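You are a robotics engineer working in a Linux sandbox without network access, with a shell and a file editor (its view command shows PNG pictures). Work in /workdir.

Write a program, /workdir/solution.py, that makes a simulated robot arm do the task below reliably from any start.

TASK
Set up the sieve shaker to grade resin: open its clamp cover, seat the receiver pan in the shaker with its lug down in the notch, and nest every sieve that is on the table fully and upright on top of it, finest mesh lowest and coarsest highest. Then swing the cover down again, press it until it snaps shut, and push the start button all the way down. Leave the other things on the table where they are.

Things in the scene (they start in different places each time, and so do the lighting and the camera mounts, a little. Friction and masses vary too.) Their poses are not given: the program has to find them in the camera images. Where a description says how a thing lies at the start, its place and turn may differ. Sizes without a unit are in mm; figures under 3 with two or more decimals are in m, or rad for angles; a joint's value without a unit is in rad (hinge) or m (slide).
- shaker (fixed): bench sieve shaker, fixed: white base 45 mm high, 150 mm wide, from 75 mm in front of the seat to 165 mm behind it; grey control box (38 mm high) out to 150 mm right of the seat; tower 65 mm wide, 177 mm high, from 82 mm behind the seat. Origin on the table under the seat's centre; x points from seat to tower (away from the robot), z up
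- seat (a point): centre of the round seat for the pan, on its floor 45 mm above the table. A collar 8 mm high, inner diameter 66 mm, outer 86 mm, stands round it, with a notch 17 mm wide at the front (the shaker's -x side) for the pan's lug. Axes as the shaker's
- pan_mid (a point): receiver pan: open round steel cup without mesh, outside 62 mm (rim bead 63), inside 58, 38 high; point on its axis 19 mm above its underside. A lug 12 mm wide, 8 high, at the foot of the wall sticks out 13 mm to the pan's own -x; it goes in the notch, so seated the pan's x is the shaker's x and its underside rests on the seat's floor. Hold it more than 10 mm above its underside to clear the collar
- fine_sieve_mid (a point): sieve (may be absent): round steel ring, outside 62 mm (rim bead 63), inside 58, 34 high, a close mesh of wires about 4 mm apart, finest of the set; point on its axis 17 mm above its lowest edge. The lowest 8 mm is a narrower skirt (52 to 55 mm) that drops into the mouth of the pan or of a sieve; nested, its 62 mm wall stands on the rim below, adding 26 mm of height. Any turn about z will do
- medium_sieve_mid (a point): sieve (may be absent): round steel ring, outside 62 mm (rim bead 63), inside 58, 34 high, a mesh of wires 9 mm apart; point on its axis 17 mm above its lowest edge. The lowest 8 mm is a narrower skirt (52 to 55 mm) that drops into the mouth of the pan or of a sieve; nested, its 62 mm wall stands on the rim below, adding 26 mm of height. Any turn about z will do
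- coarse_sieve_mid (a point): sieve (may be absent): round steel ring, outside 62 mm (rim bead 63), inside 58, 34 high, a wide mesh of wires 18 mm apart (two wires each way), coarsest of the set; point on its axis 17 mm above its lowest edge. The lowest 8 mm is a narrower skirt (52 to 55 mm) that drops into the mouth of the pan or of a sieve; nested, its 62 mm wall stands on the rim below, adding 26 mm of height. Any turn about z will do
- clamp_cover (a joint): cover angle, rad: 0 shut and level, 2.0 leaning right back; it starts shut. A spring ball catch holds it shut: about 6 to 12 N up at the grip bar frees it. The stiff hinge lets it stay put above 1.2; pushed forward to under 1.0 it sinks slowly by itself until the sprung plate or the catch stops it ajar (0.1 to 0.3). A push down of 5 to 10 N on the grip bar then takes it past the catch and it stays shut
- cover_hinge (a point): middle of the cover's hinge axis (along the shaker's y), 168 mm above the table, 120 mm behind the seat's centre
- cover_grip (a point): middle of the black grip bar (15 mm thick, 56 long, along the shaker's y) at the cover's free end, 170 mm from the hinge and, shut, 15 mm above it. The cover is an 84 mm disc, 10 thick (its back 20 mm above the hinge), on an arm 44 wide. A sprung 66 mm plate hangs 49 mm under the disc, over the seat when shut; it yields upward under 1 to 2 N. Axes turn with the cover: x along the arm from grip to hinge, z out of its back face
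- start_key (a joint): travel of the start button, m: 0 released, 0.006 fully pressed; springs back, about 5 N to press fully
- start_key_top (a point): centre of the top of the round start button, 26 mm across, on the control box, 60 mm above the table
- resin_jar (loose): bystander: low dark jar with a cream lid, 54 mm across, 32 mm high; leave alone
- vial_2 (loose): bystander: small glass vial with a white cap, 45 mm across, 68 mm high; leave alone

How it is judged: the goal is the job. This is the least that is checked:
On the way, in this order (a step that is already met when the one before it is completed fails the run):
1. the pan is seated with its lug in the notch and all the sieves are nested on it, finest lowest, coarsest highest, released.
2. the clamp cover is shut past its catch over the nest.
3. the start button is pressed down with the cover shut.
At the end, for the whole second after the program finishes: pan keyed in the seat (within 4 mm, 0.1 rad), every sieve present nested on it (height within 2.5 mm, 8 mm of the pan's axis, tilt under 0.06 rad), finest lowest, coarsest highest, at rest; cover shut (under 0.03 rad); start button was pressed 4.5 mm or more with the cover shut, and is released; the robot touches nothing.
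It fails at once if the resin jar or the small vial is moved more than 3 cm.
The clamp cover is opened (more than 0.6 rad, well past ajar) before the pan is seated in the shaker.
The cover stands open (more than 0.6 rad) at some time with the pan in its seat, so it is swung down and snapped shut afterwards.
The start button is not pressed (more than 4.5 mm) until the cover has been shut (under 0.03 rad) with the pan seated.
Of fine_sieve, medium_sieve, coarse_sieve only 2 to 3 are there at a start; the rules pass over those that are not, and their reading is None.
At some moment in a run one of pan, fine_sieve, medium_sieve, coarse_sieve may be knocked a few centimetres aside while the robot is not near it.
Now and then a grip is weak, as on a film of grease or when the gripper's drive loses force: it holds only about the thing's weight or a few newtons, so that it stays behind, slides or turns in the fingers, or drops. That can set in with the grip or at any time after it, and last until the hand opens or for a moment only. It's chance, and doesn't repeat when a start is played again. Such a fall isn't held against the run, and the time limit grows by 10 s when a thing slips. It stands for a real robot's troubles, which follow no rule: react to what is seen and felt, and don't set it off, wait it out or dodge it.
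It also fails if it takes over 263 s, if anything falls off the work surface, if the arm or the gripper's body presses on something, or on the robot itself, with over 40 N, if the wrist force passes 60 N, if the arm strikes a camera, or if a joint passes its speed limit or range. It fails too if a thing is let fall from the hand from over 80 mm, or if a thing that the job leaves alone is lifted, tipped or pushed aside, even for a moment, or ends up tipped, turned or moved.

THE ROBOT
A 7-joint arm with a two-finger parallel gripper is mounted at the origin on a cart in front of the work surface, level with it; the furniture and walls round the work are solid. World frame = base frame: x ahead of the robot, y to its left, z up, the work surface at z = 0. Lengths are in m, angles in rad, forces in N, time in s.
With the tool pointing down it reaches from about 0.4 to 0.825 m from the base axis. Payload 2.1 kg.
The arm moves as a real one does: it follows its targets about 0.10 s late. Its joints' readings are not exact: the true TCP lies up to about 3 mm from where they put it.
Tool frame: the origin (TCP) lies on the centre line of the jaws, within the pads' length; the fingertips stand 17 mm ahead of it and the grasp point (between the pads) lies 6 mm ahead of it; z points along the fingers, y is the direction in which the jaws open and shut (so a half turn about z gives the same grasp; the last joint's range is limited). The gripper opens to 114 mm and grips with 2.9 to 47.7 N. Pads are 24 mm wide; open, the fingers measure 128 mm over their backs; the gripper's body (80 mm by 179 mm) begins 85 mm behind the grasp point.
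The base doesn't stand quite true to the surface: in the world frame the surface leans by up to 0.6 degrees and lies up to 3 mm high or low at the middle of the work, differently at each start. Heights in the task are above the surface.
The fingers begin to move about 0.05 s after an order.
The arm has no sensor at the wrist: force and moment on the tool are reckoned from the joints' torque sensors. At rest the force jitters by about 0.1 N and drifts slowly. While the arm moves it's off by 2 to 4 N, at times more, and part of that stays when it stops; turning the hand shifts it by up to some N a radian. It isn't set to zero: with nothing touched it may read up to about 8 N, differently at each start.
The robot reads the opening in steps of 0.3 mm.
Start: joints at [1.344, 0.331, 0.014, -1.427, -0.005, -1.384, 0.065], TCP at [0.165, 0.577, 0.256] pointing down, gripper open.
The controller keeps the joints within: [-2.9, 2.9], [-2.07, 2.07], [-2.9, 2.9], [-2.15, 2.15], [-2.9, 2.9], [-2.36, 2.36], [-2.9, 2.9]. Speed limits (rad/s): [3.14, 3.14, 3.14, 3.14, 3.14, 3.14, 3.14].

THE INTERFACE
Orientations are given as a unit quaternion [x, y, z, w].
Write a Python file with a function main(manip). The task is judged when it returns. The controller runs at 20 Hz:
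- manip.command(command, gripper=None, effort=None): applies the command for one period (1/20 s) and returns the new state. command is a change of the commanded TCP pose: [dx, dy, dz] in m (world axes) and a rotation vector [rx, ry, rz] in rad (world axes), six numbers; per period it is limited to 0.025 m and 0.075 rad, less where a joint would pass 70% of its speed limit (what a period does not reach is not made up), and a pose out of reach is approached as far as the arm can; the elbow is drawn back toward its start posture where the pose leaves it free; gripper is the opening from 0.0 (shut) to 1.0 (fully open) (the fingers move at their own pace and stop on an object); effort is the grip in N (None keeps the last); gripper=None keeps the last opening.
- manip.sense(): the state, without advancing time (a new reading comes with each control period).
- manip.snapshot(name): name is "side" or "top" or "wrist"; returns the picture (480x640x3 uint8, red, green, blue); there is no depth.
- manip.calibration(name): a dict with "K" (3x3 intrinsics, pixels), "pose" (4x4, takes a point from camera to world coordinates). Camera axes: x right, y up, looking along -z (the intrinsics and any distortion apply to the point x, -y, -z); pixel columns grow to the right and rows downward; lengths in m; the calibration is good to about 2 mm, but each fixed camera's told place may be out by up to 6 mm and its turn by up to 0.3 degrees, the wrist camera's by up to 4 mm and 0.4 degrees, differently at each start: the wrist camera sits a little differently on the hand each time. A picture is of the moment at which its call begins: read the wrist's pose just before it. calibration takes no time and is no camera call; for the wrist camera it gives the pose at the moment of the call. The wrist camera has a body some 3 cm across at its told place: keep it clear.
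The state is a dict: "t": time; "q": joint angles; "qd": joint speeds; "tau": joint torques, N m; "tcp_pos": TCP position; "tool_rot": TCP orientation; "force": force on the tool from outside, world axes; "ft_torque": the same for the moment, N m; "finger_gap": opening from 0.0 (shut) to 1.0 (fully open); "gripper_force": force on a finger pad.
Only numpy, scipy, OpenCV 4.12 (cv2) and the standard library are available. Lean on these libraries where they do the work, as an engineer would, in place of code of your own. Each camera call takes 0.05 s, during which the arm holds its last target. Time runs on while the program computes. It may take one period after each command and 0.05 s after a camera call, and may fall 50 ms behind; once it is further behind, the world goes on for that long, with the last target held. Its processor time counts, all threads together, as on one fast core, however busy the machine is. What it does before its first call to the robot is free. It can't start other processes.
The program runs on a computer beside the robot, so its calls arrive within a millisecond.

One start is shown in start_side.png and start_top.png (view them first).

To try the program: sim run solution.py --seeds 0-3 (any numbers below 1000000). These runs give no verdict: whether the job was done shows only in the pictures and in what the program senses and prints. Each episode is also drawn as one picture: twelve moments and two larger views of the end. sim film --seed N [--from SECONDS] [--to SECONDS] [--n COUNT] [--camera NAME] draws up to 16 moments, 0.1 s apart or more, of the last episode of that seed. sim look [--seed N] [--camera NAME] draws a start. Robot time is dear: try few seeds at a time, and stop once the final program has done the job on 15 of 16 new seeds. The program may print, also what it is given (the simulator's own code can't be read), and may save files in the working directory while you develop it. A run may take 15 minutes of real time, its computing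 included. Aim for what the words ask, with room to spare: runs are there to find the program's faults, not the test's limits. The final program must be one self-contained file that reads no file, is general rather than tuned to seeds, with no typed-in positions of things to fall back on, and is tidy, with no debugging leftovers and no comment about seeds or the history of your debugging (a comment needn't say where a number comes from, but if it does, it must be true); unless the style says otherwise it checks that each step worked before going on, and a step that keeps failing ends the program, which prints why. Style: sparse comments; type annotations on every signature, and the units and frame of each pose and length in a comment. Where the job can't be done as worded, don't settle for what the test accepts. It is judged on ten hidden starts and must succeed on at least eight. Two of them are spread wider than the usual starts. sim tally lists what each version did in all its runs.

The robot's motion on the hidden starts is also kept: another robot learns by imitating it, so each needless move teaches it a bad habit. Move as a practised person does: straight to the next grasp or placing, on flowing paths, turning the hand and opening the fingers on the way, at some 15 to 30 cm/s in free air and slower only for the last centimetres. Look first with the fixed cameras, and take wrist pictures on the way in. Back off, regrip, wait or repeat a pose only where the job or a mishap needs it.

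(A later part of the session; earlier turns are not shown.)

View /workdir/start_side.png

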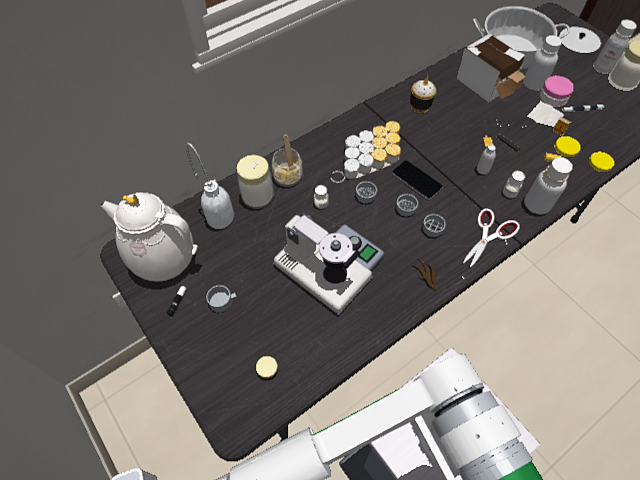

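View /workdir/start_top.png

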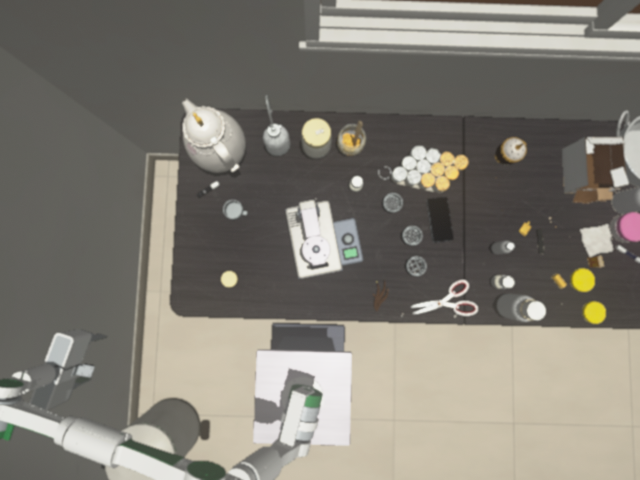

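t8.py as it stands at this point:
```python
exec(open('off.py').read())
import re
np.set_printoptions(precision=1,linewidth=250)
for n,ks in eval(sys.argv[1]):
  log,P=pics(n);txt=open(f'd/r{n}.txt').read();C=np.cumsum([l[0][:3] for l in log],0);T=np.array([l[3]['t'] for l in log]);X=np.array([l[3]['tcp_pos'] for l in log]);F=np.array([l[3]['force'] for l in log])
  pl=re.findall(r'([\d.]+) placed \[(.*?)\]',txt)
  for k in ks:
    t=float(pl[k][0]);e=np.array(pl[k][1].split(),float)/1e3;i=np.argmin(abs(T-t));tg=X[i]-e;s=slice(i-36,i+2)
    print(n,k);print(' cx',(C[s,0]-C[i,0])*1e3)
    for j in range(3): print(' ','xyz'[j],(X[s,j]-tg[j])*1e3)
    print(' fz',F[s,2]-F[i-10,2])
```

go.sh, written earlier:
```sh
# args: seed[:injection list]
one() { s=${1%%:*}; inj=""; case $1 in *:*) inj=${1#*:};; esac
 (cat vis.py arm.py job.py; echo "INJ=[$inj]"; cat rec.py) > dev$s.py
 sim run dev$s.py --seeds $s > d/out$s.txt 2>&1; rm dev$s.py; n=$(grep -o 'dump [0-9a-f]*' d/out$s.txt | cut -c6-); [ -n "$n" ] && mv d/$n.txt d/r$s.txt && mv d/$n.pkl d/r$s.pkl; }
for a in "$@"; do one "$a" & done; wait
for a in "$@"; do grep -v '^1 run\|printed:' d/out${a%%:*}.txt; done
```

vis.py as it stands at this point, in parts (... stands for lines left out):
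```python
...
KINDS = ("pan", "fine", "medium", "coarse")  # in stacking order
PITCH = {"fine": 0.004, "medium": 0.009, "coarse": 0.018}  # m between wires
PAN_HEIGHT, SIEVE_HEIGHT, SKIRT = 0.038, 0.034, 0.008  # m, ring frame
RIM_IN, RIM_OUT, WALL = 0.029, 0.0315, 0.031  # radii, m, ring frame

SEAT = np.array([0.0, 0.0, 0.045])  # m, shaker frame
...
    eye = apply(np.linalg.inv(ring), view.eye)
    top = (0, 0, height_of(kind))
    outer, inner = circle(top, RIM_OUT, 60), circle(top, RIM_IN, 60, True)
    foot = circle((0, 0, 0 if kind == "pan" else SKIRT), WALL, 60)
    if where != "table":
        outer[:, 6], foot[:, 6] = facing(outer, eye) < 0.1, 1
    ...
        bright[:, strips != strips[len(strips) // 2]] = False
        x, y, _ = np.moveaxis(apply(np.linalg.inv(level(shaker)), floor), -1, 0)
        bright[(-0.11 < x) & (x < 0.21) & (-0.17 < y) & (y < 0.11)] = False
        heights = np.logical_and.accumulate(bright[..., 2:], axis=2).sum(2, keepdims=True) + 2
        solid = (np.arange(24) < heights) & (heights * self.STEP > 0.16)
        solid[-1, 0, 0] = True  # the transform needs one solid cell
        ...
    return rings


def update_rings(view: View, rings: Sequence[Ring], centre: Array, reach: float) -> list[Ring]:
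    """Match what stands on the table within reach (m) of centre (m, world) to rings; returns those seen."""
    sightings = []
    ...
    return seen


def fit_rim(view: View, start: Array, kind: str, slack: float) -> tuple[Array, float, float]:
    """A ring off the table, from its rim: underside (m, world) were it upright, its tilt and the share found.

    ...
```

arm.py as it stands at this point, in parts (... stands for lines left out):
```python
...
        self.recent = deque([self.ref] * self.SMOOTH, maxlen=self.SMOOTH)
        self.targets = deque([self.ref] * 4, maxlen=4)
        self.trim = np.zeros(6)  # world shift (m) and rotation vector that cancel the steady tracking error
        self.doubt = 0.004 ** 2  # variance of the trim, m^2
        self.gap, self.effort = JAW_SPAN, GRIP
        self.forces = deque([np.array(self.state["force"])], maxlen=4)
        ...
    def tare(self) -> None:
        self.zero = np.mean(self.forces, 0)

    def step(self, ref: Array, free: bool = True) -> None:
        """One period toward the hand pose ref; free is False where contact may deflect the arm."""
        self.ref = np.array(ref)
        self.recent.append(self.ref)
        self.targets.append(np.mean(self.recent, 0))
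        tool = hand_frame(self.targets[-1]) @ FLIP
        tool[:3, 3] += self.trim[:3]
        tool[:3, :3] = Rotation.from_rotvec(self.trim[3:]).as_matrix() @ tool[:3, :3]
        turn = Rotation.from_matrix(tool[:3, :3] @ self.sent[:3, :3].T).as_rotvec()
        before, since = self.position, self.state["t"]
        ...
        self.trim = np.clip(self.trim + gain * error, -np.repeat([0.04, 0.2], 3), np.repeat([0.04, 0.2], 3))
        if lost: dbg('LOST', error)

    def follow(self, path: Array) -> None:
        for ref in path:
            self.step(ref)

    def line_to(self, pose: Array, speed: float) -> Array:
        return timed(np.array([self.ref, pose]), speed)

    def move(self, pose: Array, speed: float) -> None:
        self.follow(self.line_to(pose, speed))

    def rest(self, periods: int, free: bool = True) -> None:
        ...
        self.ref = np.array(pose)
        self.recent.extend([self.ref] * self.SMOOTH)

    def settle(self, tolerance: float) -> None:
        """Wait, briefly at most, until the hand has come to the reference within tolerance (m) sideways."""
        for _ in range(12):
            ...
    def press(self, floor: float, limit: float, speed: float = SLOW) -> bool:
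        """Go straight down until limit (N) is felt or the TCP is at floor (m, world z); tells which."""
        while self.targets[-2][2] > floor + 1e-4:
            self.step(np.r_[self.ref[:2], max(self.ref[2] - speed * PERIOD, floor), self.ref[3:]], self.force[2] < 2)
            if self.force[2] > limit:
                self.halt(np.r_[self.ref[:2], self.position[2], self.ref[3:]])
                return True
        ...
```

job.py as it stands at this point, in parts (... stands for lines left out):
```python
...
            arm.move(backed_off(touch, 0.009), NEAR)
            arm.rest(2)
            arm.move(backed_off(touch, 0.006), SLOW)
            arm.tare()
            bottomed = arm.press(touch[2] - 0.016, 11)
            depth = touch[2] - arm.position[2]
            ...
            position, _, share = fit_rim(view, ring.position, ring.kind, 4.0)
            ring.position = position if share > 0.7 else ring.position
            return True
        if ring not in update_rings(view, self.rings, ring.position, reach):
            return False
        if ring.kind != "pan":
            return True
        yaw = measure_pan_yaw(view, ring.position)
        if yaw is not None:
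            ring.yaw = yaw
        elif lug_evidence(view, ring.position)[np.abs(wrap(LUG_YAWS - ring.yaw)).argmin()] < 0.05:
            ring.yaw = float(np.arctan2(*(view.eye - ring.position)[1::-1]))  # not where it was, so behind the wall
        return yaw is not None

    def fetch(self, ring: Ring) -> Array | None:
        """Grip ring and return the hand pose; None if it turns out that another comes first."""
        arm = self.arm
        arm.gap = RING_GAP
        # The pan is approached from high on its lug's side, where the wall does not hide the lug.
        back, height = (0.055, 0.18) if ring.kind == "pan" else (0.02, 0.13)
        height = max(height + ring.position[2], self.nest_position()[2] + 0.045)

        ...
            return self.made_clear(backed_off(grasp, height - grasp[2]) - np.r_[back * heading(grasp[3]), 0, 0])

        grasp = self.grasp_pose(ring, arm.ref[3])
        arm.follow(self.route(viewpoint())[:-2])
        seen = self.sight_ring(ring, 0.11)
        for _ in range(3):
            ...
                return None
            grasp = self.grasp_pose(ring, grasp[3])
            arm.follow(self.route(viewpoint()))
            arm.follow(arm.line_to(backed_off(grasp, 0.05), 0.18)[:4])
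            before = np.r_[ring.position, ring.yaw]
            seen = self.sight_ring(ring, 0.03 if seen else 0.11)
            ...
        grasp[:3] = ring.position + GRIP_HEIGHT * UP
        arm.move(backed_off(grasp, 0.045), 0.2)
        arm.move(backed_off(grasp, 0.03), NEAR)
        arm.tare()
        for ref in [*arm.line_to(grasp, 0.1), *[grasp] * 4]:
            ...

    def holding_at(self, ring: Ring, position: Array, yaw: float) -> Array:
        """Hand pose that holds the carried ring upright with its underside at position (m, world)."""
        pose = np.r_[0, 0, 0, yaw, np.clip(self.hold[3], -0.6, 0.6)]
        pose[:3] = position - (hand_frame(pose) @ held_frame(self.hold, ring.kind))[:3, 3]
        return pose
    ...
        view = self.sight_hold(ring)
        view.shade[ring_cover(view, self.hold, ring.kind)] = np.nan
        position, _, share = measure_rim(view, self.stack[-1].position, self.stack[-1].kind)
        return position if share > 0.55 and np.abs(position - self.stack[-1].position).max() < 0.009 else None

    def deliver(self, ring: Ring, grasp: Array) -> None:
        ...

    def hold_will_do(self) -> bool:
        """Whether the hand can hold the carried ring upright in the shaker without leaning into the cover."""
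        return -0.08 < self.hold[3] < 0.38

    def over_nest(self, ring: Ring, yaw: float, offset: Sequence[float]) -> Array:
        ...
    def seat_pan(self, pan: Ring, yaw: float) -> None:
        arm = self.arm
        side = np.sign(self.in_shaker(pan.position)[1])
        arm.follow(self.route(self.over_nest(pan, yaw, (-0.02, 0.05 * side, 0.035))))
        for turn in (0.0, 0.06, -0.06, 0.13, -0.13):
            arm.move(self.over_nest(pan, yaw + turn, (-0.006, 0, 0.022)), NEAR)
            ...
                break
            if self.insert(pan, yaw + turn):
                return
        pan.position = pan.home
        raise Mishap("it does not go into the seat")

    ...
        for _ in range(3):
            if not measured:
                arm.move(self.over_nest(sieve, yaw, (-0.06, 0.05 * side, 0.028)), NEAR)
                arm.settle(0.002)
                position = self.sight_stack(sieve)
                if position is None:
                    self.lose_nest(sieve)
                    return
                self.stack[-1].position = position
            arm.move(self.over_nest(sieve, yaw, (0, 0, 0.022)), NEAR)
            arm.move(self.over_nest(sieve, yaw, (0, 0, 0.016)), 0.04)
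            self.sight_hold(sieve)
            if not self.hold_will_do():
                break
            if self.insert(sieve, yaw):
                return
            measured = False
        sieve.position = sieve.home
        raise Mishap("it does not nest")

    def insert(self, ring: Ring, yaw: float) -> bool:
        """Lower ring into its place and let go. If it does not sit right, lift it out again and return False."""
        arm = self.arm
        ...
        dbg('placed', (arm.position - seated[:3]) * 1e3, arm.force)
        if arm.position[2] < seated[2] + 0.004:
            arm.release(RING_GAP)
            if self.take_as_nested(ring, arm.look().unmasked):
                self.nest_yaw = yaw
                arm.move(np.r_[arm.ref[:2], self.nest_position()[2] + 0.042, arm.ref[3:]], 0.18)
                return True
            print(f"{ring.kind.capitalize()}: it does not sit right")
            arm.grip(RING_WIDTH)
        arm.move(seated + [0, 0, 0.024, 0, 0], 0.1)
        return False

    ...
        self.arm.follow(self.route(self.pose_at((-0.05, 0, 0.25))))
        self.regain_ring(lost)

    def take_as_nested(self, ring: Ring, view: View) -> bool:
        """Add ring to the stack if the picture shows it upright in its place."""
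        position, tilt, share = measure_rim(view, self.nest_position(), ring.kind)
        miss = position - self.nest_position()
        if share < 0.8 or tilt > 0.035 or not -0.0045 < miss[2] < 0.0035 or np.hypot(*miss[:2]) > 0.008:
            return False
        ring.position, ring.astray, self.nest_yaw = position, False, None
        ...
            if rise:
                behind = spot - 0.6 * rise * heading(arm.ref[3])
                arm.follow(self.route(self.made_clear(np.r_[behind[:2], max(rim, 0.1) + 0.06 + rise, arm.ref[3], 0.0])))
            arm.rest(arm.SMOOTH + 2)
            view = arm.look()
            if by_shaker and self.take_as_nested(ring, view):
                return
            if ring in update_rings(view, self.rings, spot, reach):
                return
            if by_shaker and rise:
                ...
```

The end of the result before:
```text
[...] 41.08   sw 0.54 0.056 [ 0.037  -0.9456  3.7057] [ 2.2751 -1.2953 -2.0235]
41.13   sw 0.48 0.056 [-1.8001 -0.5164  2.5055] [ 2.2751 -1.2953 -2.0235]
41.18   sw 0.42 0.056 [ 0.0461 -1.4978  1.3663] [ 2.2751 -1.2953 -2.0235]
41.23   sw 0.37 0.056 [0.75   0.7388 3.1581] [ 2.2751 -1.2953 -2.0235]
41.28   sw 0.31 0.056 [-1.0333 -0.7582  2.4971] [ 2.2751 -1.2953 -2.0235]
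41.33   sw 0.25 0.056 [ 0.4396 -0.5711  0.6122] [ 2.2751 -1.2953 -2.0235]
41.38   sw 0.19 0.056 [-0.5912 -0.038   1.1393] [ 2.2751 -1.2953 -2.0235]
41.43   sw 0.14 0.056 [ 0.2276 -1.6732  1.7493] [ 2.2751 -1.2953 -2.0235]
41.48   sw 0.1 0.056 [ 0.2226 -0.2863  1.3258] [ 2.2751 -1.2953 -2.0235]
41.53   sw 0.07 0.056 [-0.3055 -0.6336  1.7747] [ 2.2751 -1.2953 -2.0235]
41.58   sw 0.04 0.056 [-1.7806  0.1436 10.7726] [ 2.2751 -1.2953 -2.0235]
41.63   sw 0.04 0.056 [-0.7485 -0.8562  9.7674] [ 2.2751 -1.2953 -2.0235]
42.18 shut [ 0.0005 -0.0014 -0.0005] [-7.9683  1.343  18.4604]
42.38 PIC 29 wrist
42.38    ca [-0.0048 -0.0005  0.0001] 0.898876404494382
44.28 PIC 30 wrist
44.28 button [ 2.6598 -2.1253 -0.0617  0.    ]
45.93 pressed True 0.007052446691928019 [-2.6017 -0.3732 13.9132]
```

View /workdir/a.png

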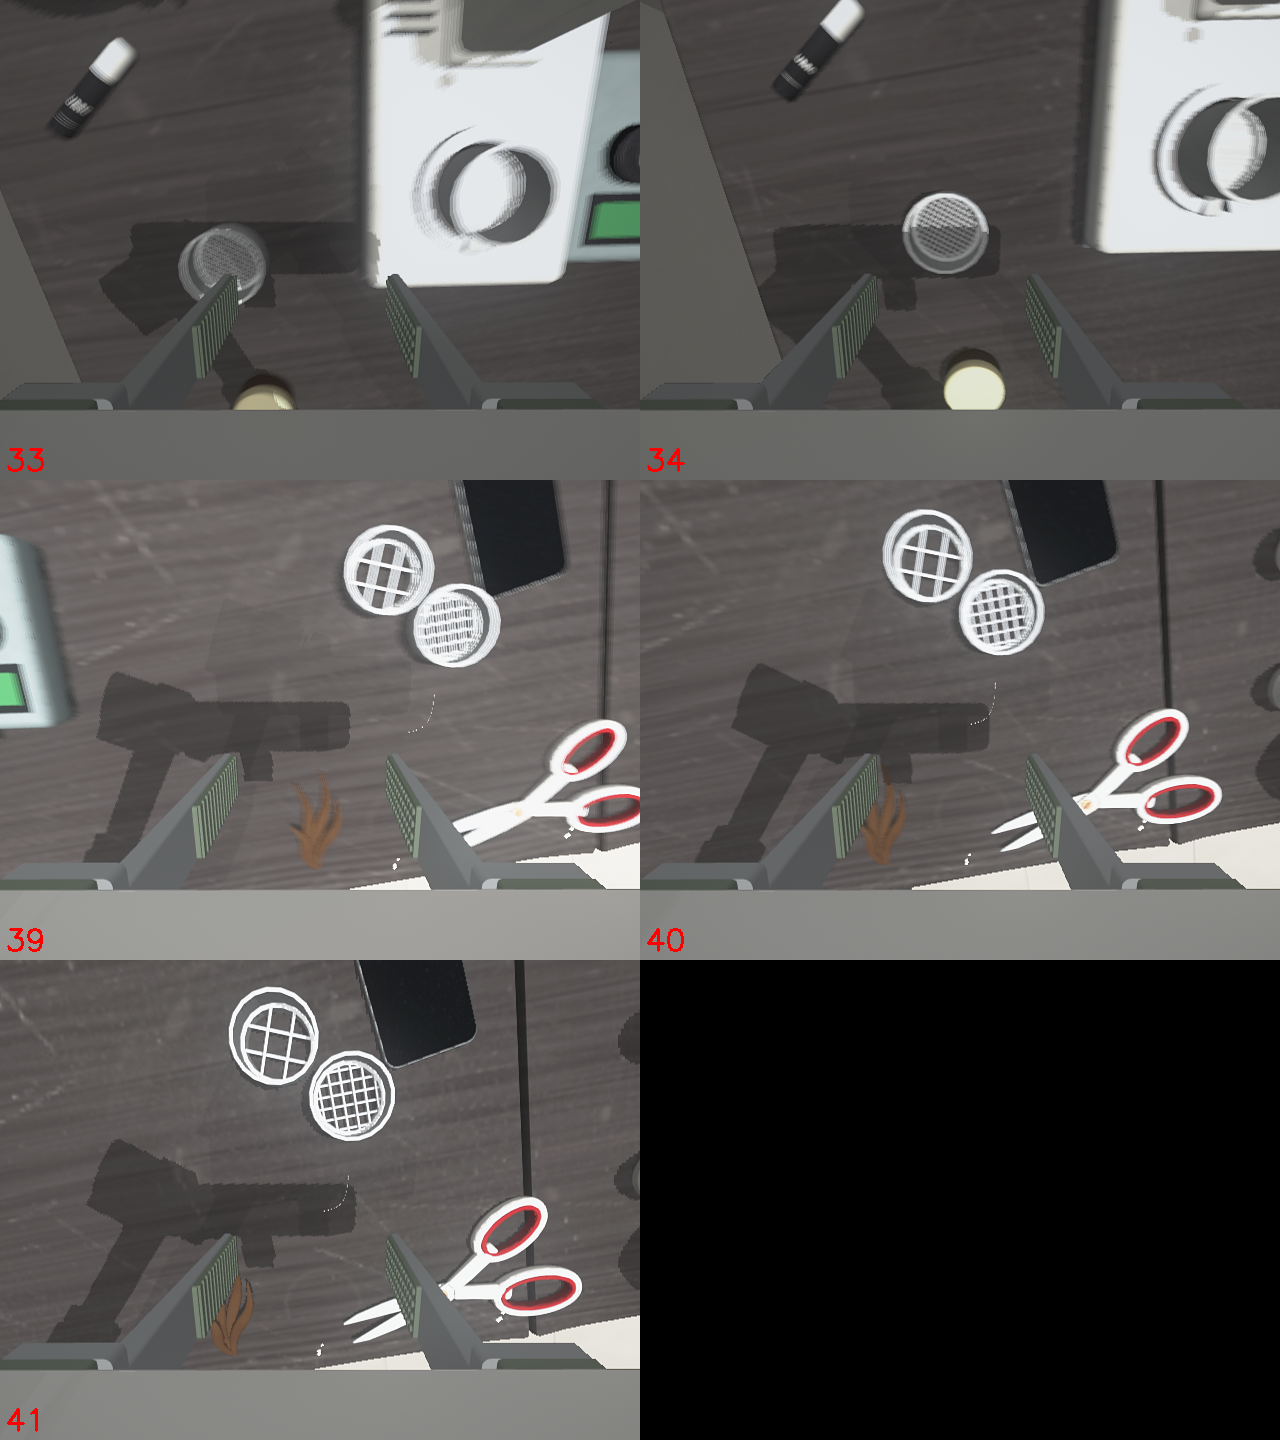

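```bash
cd /workdir; python3 - <<'E'
def rep(a,b):
    global s
    assert s.count(a)==1,(s.count(a),a)
    s=s.replace(a,b)
def cut(a,b,new=''):
    global s
    i=s.index(a);j=s.index(b,i);s=s[:i]+new+s[j:]
s=open('vis.py').read()
rep("heights = np.logical_and.accumulate(bright[..., 2:], axis=2).sum(2, keepdims=True) + 2","heights = ndimage.median_filter(np.logical_and.accumulate(bright[..., 2:], axis=2).sum(2) + 2, 3)[..., None]")
rep("RIM_IN, RIM_OUT, WALL = 0.029, 0.0315, 0.031","RIM_IN, RIM_OUT = 0.029, 0.0315")
rep('''circle((0, 0, 0 if kind == "pan" else SKIRT), WALL, 60)''','''circle((0, 0, 0), 0.0305, 60) if kind == "pan" else circle((0, 0, SKIRT), 0.031, 60)''')
cut("def update_rings","def fit_rim",'''def update_rings(view: View, rings: Sequence[Ring], centre: Array, reach: float) -> dict[Ring, float]:
    """Match what stands on the table within reach (m) of centre (m, world) to rings.

    Returns the rings seen, each with the share of its outline found, which is low in a blurred picture."""
    sightings = []
    for spot in spot_rings(view, centre, (reach, reach), 0.002, 0.6)[:5]:
        position, share = fit_standing(view, spot, "fine", 0.003)
        evidence = mesh_evidence(view, frame(position)) if share > 0.45 else {}
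        if evidence and max(evidence, key=evidence.get) == "pan":
            position, share = fit_standing(view, spot, "pan", 0.003)
        dbg('  sight', position, round(share, 2), np.array(list(evidence.values())))
        if evidence and share > 0.55:
            sightings.append((position, evidence, share))
    if not sightings:
        return {}

    def cost(ring: Ring, position: Array, evidence: dict, share: float) -> float:
        moved = np.linalg.norm((position - ring.position)[:2])
        unlike = max(evidence, key=evidence.get) != ring.kind
        return min(moved / 0.03, 1.0) + moved / (2 * reach + 0.1) + unlike + 2 * max(0.8 - share, 0.0)

    costs = np.array([[min(cost(ring, *sighting), 2.0) for sighting in sightings] for ring in rings])
    seen = {}
    for row, column in zip(*linear_sum_assignment(costs)):
        if costs[row, column] < 2.0:
            ring = rings[row]
            ring.position, evidence, seen[ring] = sightings[column]
            ring.view, ring.astray = view, False
            if seen[ring] > SHARP:
                ring.evidence = evidence
    return seen


''')
rep("UP = np","SHARP = 0.72  # share of an outline that a picture must show to be relied on\nUP = np")
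open('vis.py','w').write(s)

s=open('arm.py').read()
rep('''        tool[:3, 3] += self.trim[:3]
''','''        stray = (self.targets[-3][:3] - self.position) * [1, 1, 0] if steady else np.zeros(3)
        self.nudge += 0.5 * (np.clip(0.7 * stray, -0.002, 0.002) - self.nudge)
        tool[:3, 3] += self.trim[:3] + self.nudge
''')
rep('''    def step(self, ref: Array, free: bool = True) -> None:
        """One period toward the hand pose ref; free is False where contact may deflect the arm."""''','''    def step(self, ref: Array, free: bool = True, steady: bool = False) -> None:
        """One period toward the hand pose ref.

        free is False where contact may deflect the arm; steady counters the sideways drift of sticking joints."""''')
rep("        self.doubt = 0.004 ** 2  #","        self.nudge = np.zeros(3)  # m, world\n        self.doubt = 0.004 ** 2  #")
rep('''    def follow(self, path: Array) -> None:
        for ref in path:
            self.step(ref)
''','''    def follow(self, path: Array, steady: bool = False) -> None:
        for ref in path:
            self.step(ref, steady=steady)
''')
rep("self.follow(self.line_to(pose, speed))","self.follow(self.line_to(pose, speed), speed < 0.05)")
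rep("            self.step(np.r_[self.ref[:2], max(self.ref[2] - speed * PERIOD, floor), self.ref[3:]], self.force[2] < 2)\n",
"            free = self.force[2] < 3\n            self.step(np.r_[self.ref[:2], max(self.ref[2] - speed * PERIOD, floor), self.ref[3:]], free, free)\n")
cut("    def settle","    def look")
open('arm.py','w').write(s)

s=open('job.py').read()
rep('''        if ring not in update_rings(view, self.rings, ring.position, reach):
            return False
        if ring.kind != "pan":
            return True
''','''        share = update_rings(view, self.rings, ring.position, reach).get(ring, 0.0)
        ring.position = np.r_[ring.position[:2], np.clip(ring.position[2], self.shaker[2] - 0.006, self.shaker[2] + 0.003)]
        if ring.kind != "pan" or not share:
            return share > SHARP
''')
rep("        return yaw is not None\n","        return yaw is not None and share > 0.6\n")
rep('(0.055, 0.18) if ring.kind == "pan" else (0.02, 0.13)','(0.06, 0.18) if ring.kind == "pan" else (0.008, 0.14)')
rep("arm.follow(arm.line_to(backed_off(grasp, 0.05), 0.18)[:4])","arm.follow(arm.line_to(backed_off(grasp, 0.05), NEAR)[:6])")
rep("arm.follow(self.route(viewpoint())[:-2])","arm.follow(self.route(viewpoint())[:-1])")
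rep("np.clip(self.hold[3], -0.6, 0.6)]","np.clip(self.hold[3], -0.05, 0.5)]")
rep("return -0.08 < self.hold[3] < 0.38","return -0.13 < self.hold[3] < 0.38")
rep("np.abs(position - self.stack[-1].position).max() < 0.009 else None","np.all(np.abs(position - self.stack[-1].position) < [0.009, 0.009, 0.014]) else None")
cut("        arm.follow(self.route(self.over_nest(pan","        pan.position = pan.home",'''        arm.follow(self.route(self.over_nest(pan, yaw, (-0.015, 0.04 * side, 0.04))))
        shift = 0.0  # m along the shaker's x
        for turn in (0.0, 0.0, 0.06, -0.06, 0.12, -0.12):
            arm.move(self.over_nest(pan, yaw + turn, (-0.002, 0, 0.034)), NEAR)
            arm.move(self.over_nest(pan, yaw + turn, (-0.002, 0, 0.021)), 0.035)
            pitch = self.hold[3]
            fitted = measure_seat(self.sight_hold(pan), self.shaker, self.hold)
            if fitted is not None:
                self.shaker = fitted
            if not self.hold_will_do():
                break
            if abs(self.hold[3] - pitch) > 0.025:  # the collar tipped it, so move away from that side
                shift += 0.001 * np.sign(self.hold[3] - pitch)
            if self.insert(pan, self.over_nest(pan, yaw + turn, (shift, 0, 0))):
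                return
''')
rep("                arm.settle(0.002)\n","                arm.rest(arm.SMOOTH + 2)\n")
rep("self.stack[-1].position = position\n            arm.move","self.stack[-1].position = np.r_[position[:2], self.stack[-1].position[2]]\n            arm.move")
rep("self.insert(sieve, yaw)","self.insert(sieve, self.over_nest(sieve, yaw, (0, 0, 0)))")
cut("    def insert","        arm.tare()",'''    def insert(self, ring: Ring, seated: Array) -> bool:
        """Lower ring to the hand pose seated and let go. If it does not sit right, lift it out and return False."""
        arm = self.arm
        arm.move(np.r_[seated[:2], max(arm.ref[2] - 0.004, seated[2] + 0.01), seated[3:]], 0.03)
        arm.move(seated + [0, 0, 0.007, 0, 0], 0.03)
''')
rep("arm.look().unmasked):\n                self.nest_yaw = yaw","arm.look().unmasked, 0.65):\n                self.nest_yaw = seated[3]")
rep("arm.move(seated + [0, 0, 0.024, 0, 0], 0.1)","arm.move(seated + [0, 0, 0.028, 0, 0], 0.1)")
rep("def take_as_nested(self, ring: Ring, view: View) -> bool:\n        \"\"\"Add ring to the stack if the picture shows it upright in its place.","def take_as_nested(self, ring: Ring, view: View, least: float) -> bool:\n        \"\"\"Add ring to the stack if the picture shows that share of its rim, upright and in its place.")
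rep("if share < 0.8 or","if share < least or")
rep("self.take_as_nested(ring, view):","self.take_as_nested(ring, view, 0.85):")
rep("if ring in update_rings(view, self.rings, spot, reach):","if update_rings(view, self.rings, spot, reach).get(ring, 0.0) > SHARP:")
open('job.py','w').write(s)
E
cat > sm.sh <<'E'
for s in "$@"; do echo == $s; grep  'placed\|shut\|pressed\|LOST\|MISHAP' d/r$s.txt | cut -c1-150; grep hold d/r$s.txt | tr -d '[]' | awk '{printf "%.1f ",$5*1000}'; echo; grep sight d/r$s.txt | sed 's/.*sight \[[^]]*\] //' | awk '{printf "%s ",$1}'; echo; done
E
sh go.sh 12 15 18 19; sh sm.sh 12 15 18 19; python3 t8.py "[(18,[0]),(15,[0,1]),(12,[0]),(19,[0])]"
```

```text
seed 12: ran (50.3 s, 0.4 s of it while the program computed)
  peaks (forces smoothed over 0.04 s; joint_speed as a share of its limit): {'wrist_N': 21.48, 'joint_speed': 0.45}
    dump 0f3767 t 48.95
seed 12 drawn, picture: /workdir/pics/film_44_12.png
seed 15: ran (44.78 s, 0.33 s of it while the program computed)
  peaks (forces smoothed over 0.04 s; joint_speed as a share of its limit): {'wrist_N': 24.57, 'joint_speed': 0.35}
    dump 53c711 t 43.4333
seed 15 drawn, picture: /workdir/pics/film_47_15.png
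seed 18: ran (40.03 s, 0.23 s of it while the program computed)
  peaks (forces smoothed over 0.04 s; joint_speed as a share of its limit): {'wrist_N': 18.42, 'joint_speed': 0.35}
    dump fe8907 t 38.6167
seed 18 drawn, picture: /workdir/pics/film_46_18.png
seed 19: ran (53.86 s, 0.26 s of it while the program computed)
  peaks (forces smoothed over 0.04 s; joint_speed as a share of its limit): {'wrist_N': 22.23, 'joint_speed': 0.49}
    dump c5b981 t 52.5583
seed 19 drawn, picture: /workdir/pics/film_45_19.png
== 12
15.00 placed [-0.3753  2.7185  6.3938] [-0.7196 -3.6311  7.3956]
16.85 placed [-0.3193 -0.0209  0.5396] [-1.0826  1.2188  7.8679]
23.95 placed [ 1.5825  0.0481 -0.3613] [-0.4073  1.0013  7.893 ]
30.95 placed [-0.1265 -0.0645 -0.2694] [-0.4988  0.7587  7.6649]
39.60 placed [ 0.324  -3.2485 -0.1919] [1.5775 0.894  6.3088]
44.50 shut [ 0.0002  0.0007 -0.0009] [-1.9847 -2.8137 20.7515]
44.75 LOST [ 0.005  -0.0045  0.0026 -0.0032 -0.0126 -0.0029]
48.20 pressed True 0.007989302877568064 [-6.9791 -0.5358 14.8101]
6.1 6.2 6.2 -0.7 -0.8 -0.9 -0.0 -0.1 -0.1 0.3 0.5 0.4 
0.97 0.35 0.35 0.98 1.0 0.39 1.0 1.0 1.0 1.0 0.26 0.97 
== 15
13.48 placed [-0.1988 -0.5044  0.029 ] [-1.2669  1.4965  8.0209]
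19.08 placed [ 0.0004 -0.2128 -0.5329] [-2.5     0.984   6.9732]
26.63 placed [-1.0236 -0.6117 -0.4894] [ 0.503  -0.8891 10.8307]
34.08 placed [-0.8382 -0.3307 -0.7638] [ 0.6167 -2.6338  7.2691]
38.83 shut [-0.001  -0.0027  0.0006] [-11.8687  -0.8775  19.0966]
42.63 pressed True 0.009422895230833714 [-2.085   3.0576 13.6076]
3.5 4.1 -2.5 -2.6 -2.7 -1.1 -1.0 -1.1 -2.1 -2.1 -2.1 
0.78 0.97 0.64 0.98 0.51 1.0 0.51 1.0 
== 18
13.87 placed [0.0973 2.8661 5.4376] [ 0.2929 -1.8339  9.4638]
15.82 placed [-0.2495  0.1501 -0.4881] [0.9047 1.3382 8.8646]
21.52 placed [-0.0065 -0.3565 -0.5192] [-1.1561 -1.33    7.5231]
29.02 placed [ 0.337  -1.9887  0.0009] [-1.2767 -1.0938  7.5175]
33.97 shut [0.0008 0.0017 0.0004] [-5.3681 -0.075  18.0893]
37.82 pressed True 0.009860002159352205 [-3.519  -0.2903 14.2245]
4.7 4.7 4.6 0.0 -4.1 -4.1 -0.6 -0.6 -0.6 
0.81 1.0 0.97 0.85 0.93 0.76 0.87 
== 19
15.11 placed [1.6989 1.1463 6.072 ] [3.3787 1.4862 6.3366]
16.81 placed [ 0.7129 -0.5875  4.6924] [-1.4775 -0.5218  6.03  ]
18.51 placed [ 0.1931 -0.632   5.3741] [-1.9867  0.3176  7.6039]
20.16 placed [ 0.6223 -1.3773  6.3314] [-0.4792  0.829   6.0941]
22.21 placed [ 0.2651  0.115  -0.0697] [-2.5041  0.7377  9.2678]
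28.16 placed [-0.1358 -0.0977 -0.2276] [-1.5336 -0.0805  9.2198]
35.71 placed [-0.0101 -1.7701 -0.3533] [ 1.9753 -0.0284  6.7796]
43.26 placed [-0.014  -1.4901 -0.3751] [-0.0771  0.1842  6.0685]
48.06 shut [ 0.0001 -0.0012 -0.0001] [-8.5773 -0.1778 20.4304]
51.81 pressed True 0.006925913338601611 [-2.6898  0.7208 13.1903]
6.0 3.2 3.4 3.7 3.5 3.6 0.7 0.7 0.6 0.4 0.4 0.4 -0.9 -0.9 -0.9 
0.99 0.93 0.8 0.96 0.56 0.75 0.39 0.98 0.96 0.41 0.66 0.91 
18 0
 cx [-29.4 -28.3 -27.1 -25.7 -23.9 -21.9 -19.5 -16.8 -13.9 -10.9  -7.4  -4.9  -3.2  -2.8  -3.4  -3.8  -3.8  -3.7  -3.6  -3.6  -3.4  -2.7  -1.8  -0.7   0.4   1.3   1.9   1.8   1.2   0.2  -0.4  -0.6  -0.5  -0.4  -0.3  -0.1   0.    0.1]
  x [-32.1 -31.8 -31.3 -30.4 -29.2 -27.6 -25.7 -23.6 -21.1 -18.2 -14.9 -11.3  -7.4  -3.7  -3.2  -3.3  -3.4  -3.2  -2.6  -2.3  -2.3  -2.7  -3.1  -3.5  -3.6  -3.6  -2.3  -0.5   1.3   1.8   1.3   0.8   0.7   0.5   0.   -0.    0.1   0.6]
  y [-93.4 -84.6 -75.8 -66.9 -58.1 -49.8 -42.2 -35.2 -28.9 -23.1 -17.3 -11.4  -5.5  -0.6   1.6   1.9   1.2   0.2  -0.8  -1.3  -1.6  -1.4  -0.6   0.8   1.9   2.8   1.8   0.5  -0.6  -2.2  -3.3  -3.4  -2.3  -0.1   2.9   3.    2.9   2.3]
  z [41.2 41.3 41.4 41.5 41.6 41.5 41.2 40.8 40.1 39.1 38.  36.8 35.4 34.1 32.7 31.  30.  29.  26.7 25.7 24.1 22.5 20.8 18.8 16.8 15.1 14.  13.  11.9 10.9 10.4 10.   9.   7.7  6.3  5.8  5.4  5.2]
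 fz [-0.8 -0.9 -1.6 -1.2 -2.1 -1.2 -0.5 -0.8 -0.  -0.6 -0.9 -1.  -3.  -3.  -1.2 -1.1  0.1  0.3  1.7  1.6  0.8  1.1 -0.  -0.4 -0.6 -0.6  0.  -0.5  0.7  0.9  0.   0.4  0.1 -0.7  1.   5.   9.3 12. ]
15 0
 cx [-23.9 -20.3 -17.1 -14.2 -11.5  -8.9  -5.9  -3.8  -2.4  -1.8  -1.7  -1.9  -2.   -2.1  -2.4  -2.9  -2.8  -2.2  -1.4  -0.4   0.5   1.    1.1   0.8   0.3  -0.3  -0.6  -0.9  -1.3  -1.6  -1.3  -0.9  -0.4  -0.    0.2   0.2   0.   -0.2]
  x [-30.1 -25.9 -22.2 -19.  -16.  -13.2 -10.6  -7.9  -5.2  -3.4  -2.6  -2.1  -1.7  -1.    0.4  -0.1  -0.8  -1.6  -2.4  -3.1  -2.9  -2.2  -1.2  -0.1   0.7   0.8   1.2   1.9   1.8   0.8  -0.   -0.7  -1.1  -1.2  -0.9  -0.2  -0.2   0.2]
  y [-63.7 -53.2 -43.9 -35.9 -29.  -23.2 -18.2 -13.3  -8.5  -4.5  -1.9  -0.4   0.3   0.5  -0.2  -0.7  -1.1  -1.3  -1.2  -1.1  -0.9  -0.8  -0.7  -0.5  -0.4  -0.4  -0.3  -0.1  -0.   -0.2  -0.4  -0.6  -0.7  -0.8  -0.7  -0.5  -0.5  -0.5]
  z [41.6 41.3 40.8 40.1 39.3 38.3 37.3 36.3 35.2 34.  32.7 31.2 30.  29.1 27.4 26.3 24.6 22.9 21.1 19.3 17.2 15.1 13.3 12.  11.2 10.7 10.4  9.7  8.6  7.2  5.9  4.6  3.5  2.3  1.2  0.2  0.   0. ]
 fz [-0.9 -1.7 -1.2 -2.3 -1.1 -0.3 -1.8 -0.9 -0.7 -2.4 -0.9  0.7  1.4  0.1  0.6  1.2  0.2 -0.3  1.5  0.1 -1.1 -0.4 -1.7 -2.1 -0.8  0.2  0.   0.2  0.8  0.2  0.3 -0.3 -1.5 -1.5 -1.6  0.3  6.8  8.2]
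15 1
 cx [-23.9 -22.9 -21.7 -20.4 -19.  -17.4 -15.7 -13.9 -12.  -10.2  -8.3  -6.5  -4.6  -2.1  -0.4   0.8   1.5   1.3   0.1  -0.4  -0.9  -1.5  -1.4  -1.   -0.5  -0.1   0.1   0.   -0.1  -0.1  -0.1  -0.    0.    0.    0.    0.    0.   -0. ]
  x [-23.6 -22.4 -21.3 -20.1 -18.7 -15.6 -15.8 -17.2 -17.  -14.3 -10.5  -9.6  -9.2  -8.3  -6.7  -4.4  -1.6   1.3   1.3   1.9   2.7   1.7   0.7  -0.   -0.5  -0.4  -0.1   0.2   0.2   0.   -0.1  -0.2  -0.2  -0.1  -0.1  -0.    0.    0. ]
  y [138.7 125.2 111.9  98.9  86.5  63.9  57.6  57.   54.7  49.2  42.1  34.6  27.4  20.6  14.    7.8   2.   -3.7  -2.6  -1.6  -0.4   0.7   0.9   0.5   0.5   0.5   0.5   0.4   0.3   0.1  -0.   -0.1  -0.1  -0.2  -0.2  -0.2  -0.2  -0.2]
  z [19.5 21.4 23.4 25.2 26.7 28.5 28.6 27.7 27.3 27.2 27.3 26.5 25.5 24.2 22.8 21.7 20.8 19.3 18.7 18.6 18.  16.6 14.9 13.3 11.7 10.2  8.8  7.6  6.3  5.2  4.1  3.1  2.1  1.   0.  -0.4 -0.5 -0.6]
 fz [-2.4 -3.2 -1.8 -2.  -1.1 -1.3 -0.2 -2.1 -0.7 -1.  -0.2 -2.1 -0.9 -0.6 -1.  -1.1 -0.3  1.6  0.5  0.7 -0.7 -0.4 -1.3 -0.4  1.8  0.   0.  -0.7 -0.7  0.4  0.5 -0.1  1.   0.5  0.5  3.6  6.3  7.6]
12 0
 cx [-15.7 -17.7 -19.4 -20.7 -21.6 -21.8 -21.3 -20.2 -18.3 -15.9 -13.1 -10.4  -7.2  -4.9  -3.4  -3.   -3.6  -4.2  -4.2  -3.8  -3.7  -3.9  -3.9  -3.3  -2.   -0.4   0.7   1.4   1.8   1.4   0.3  -0.4  -0.9  -1.1  -0.8  -0.4   0.   -0.1]
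  x [-10.  -12.9 -15.3 -17.2 -18.8 -20.  -20.8 -21.7 -22.8 -21.9 -19.4 -16.5 -13.7 -10.5  -7.1  -3.5  -2.5  -3.   -3.9  -3.4  -2.   -1.6  -1.7  -3.4  -4.5  -4.6  -4.8  -4.   -1.5   1.1   1.4   1.8   1.7   0.3  -0.3  -0.7  -0.4  -0.2]
  y [-119.  -109.5  -99.8  -90.   -80.4  -71.   -61.6  -52.7  -44.2  -35.7  -28.9  -23.4  -18.1  -13.    -8.    -3.2    0.5    2.7    3.4    1.9   -1.4   -3.4   -5.1   -3.5   -1.5    0.7    2.6    4.     3.2    1.6   -1.1   -3.9   -5.1   -2.9   -0.1
    2.6    2.7    2.6]
  z [42.9 42.9 42.8 42.7 42.6 42.5 42.6 42.1 41.5 40.8 40.2 39.2 38.  36.6 35.2 33.8 32.5 30.8 29.6 28.7 26.3 25.2 23.6 21.9 20.  17.8 16.1 14.9 13.9 13.  11.9 11.3 10.8  9.7  8.3  7.   6.4  6.1]
 fz [-2.7 -0.8 -0.8 -2.5 -1.5 -1.4 -1.9 -1.  -1.5 -1.3 -1.3 -1.8 -1.9 -0.8 -1.5 -0.6  0.5 -0.5 -0.4  0.1 -1.1 -2.1 -0.2 -1.1 -0.  -0.4  0.  -2.3 -1.7 -0.9 -1.9 -1.4 -0.5  0.1 -1.7  1.1  5.7 11. ]
19 0
 cx [-2.1 -2.6 -3.2 -3.7 -4.3 -4.9 -5.4 -5.8 -6.  -5.9 -5.7 -5.3 -4.7 -4.2 -4.1 -3.8 -3.4 -3.  -2.7 -2.6 -2.6 -2.6 -2.5 -2.1 -1.5 -1.  -0.5  0.2  1.2  2.   2.4  2.   0.8  0.4  0.2 -0.5  0.   0.3]
  x [ 0.4 -0.1 -0.7 -1.3 -1.9 -2.5 -3.1 -3.6 -4.1 -4.3 -4.5 -4.4 -4.1 -4.  -3.8 -3.8 -3.8 -3.7 -3.5 -3.3 -3.2 -3.1 -3.6 -3.7 -3.4 -2.8 -2.7 -3.7 -4.1 -3.3 -1.3  1.3  0.8  1.   2.4  1.7  1.7  2.1]
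  y [97.7 92.4 87.3 82.2 77.3 72.4 67.6 62.5 57.3 52.  46.6 41.  35.2 27.9 20.4 13.3  6.5  0.6 -1.9 -2.3 -1.3  0.2  2.5  3.4  2.5  0.8 -0.8 -1.9 -2.8 -2.9 -1.5 -0.1  0.8  1.6  2.2  2.   1.1  0.5]
  z [39.2 39.1 39.  39.  38.9 38.8 38.8 38.7 38.6 38.3 37.9 37.5 36.8 36.  35.  33.8 32.5 31.3 29.9 28.4 26.9 25.2 22.6 21.8 21.  20.2 18.4 16.2 14.6 13.4 12.1 10.8  9.7  9.3  7.9  6.7  6.1  5. ]
 fz [ 1.1 -2.5 -0.4  0.6 -0.6 -0.4 -1.5 -1.4 -0.2  0.3 -0.2 -0.7  0.3  1.5 -0.1 -1.1 -0.6 -0.8  0.1  1.3  1.5  1.6  2.   0.2  1.1  0.2  0.  -0.6  0.8 -0.4  0.4 -0.2 -1.1  0.2 -1.   4.8  6.4  5. ]
```

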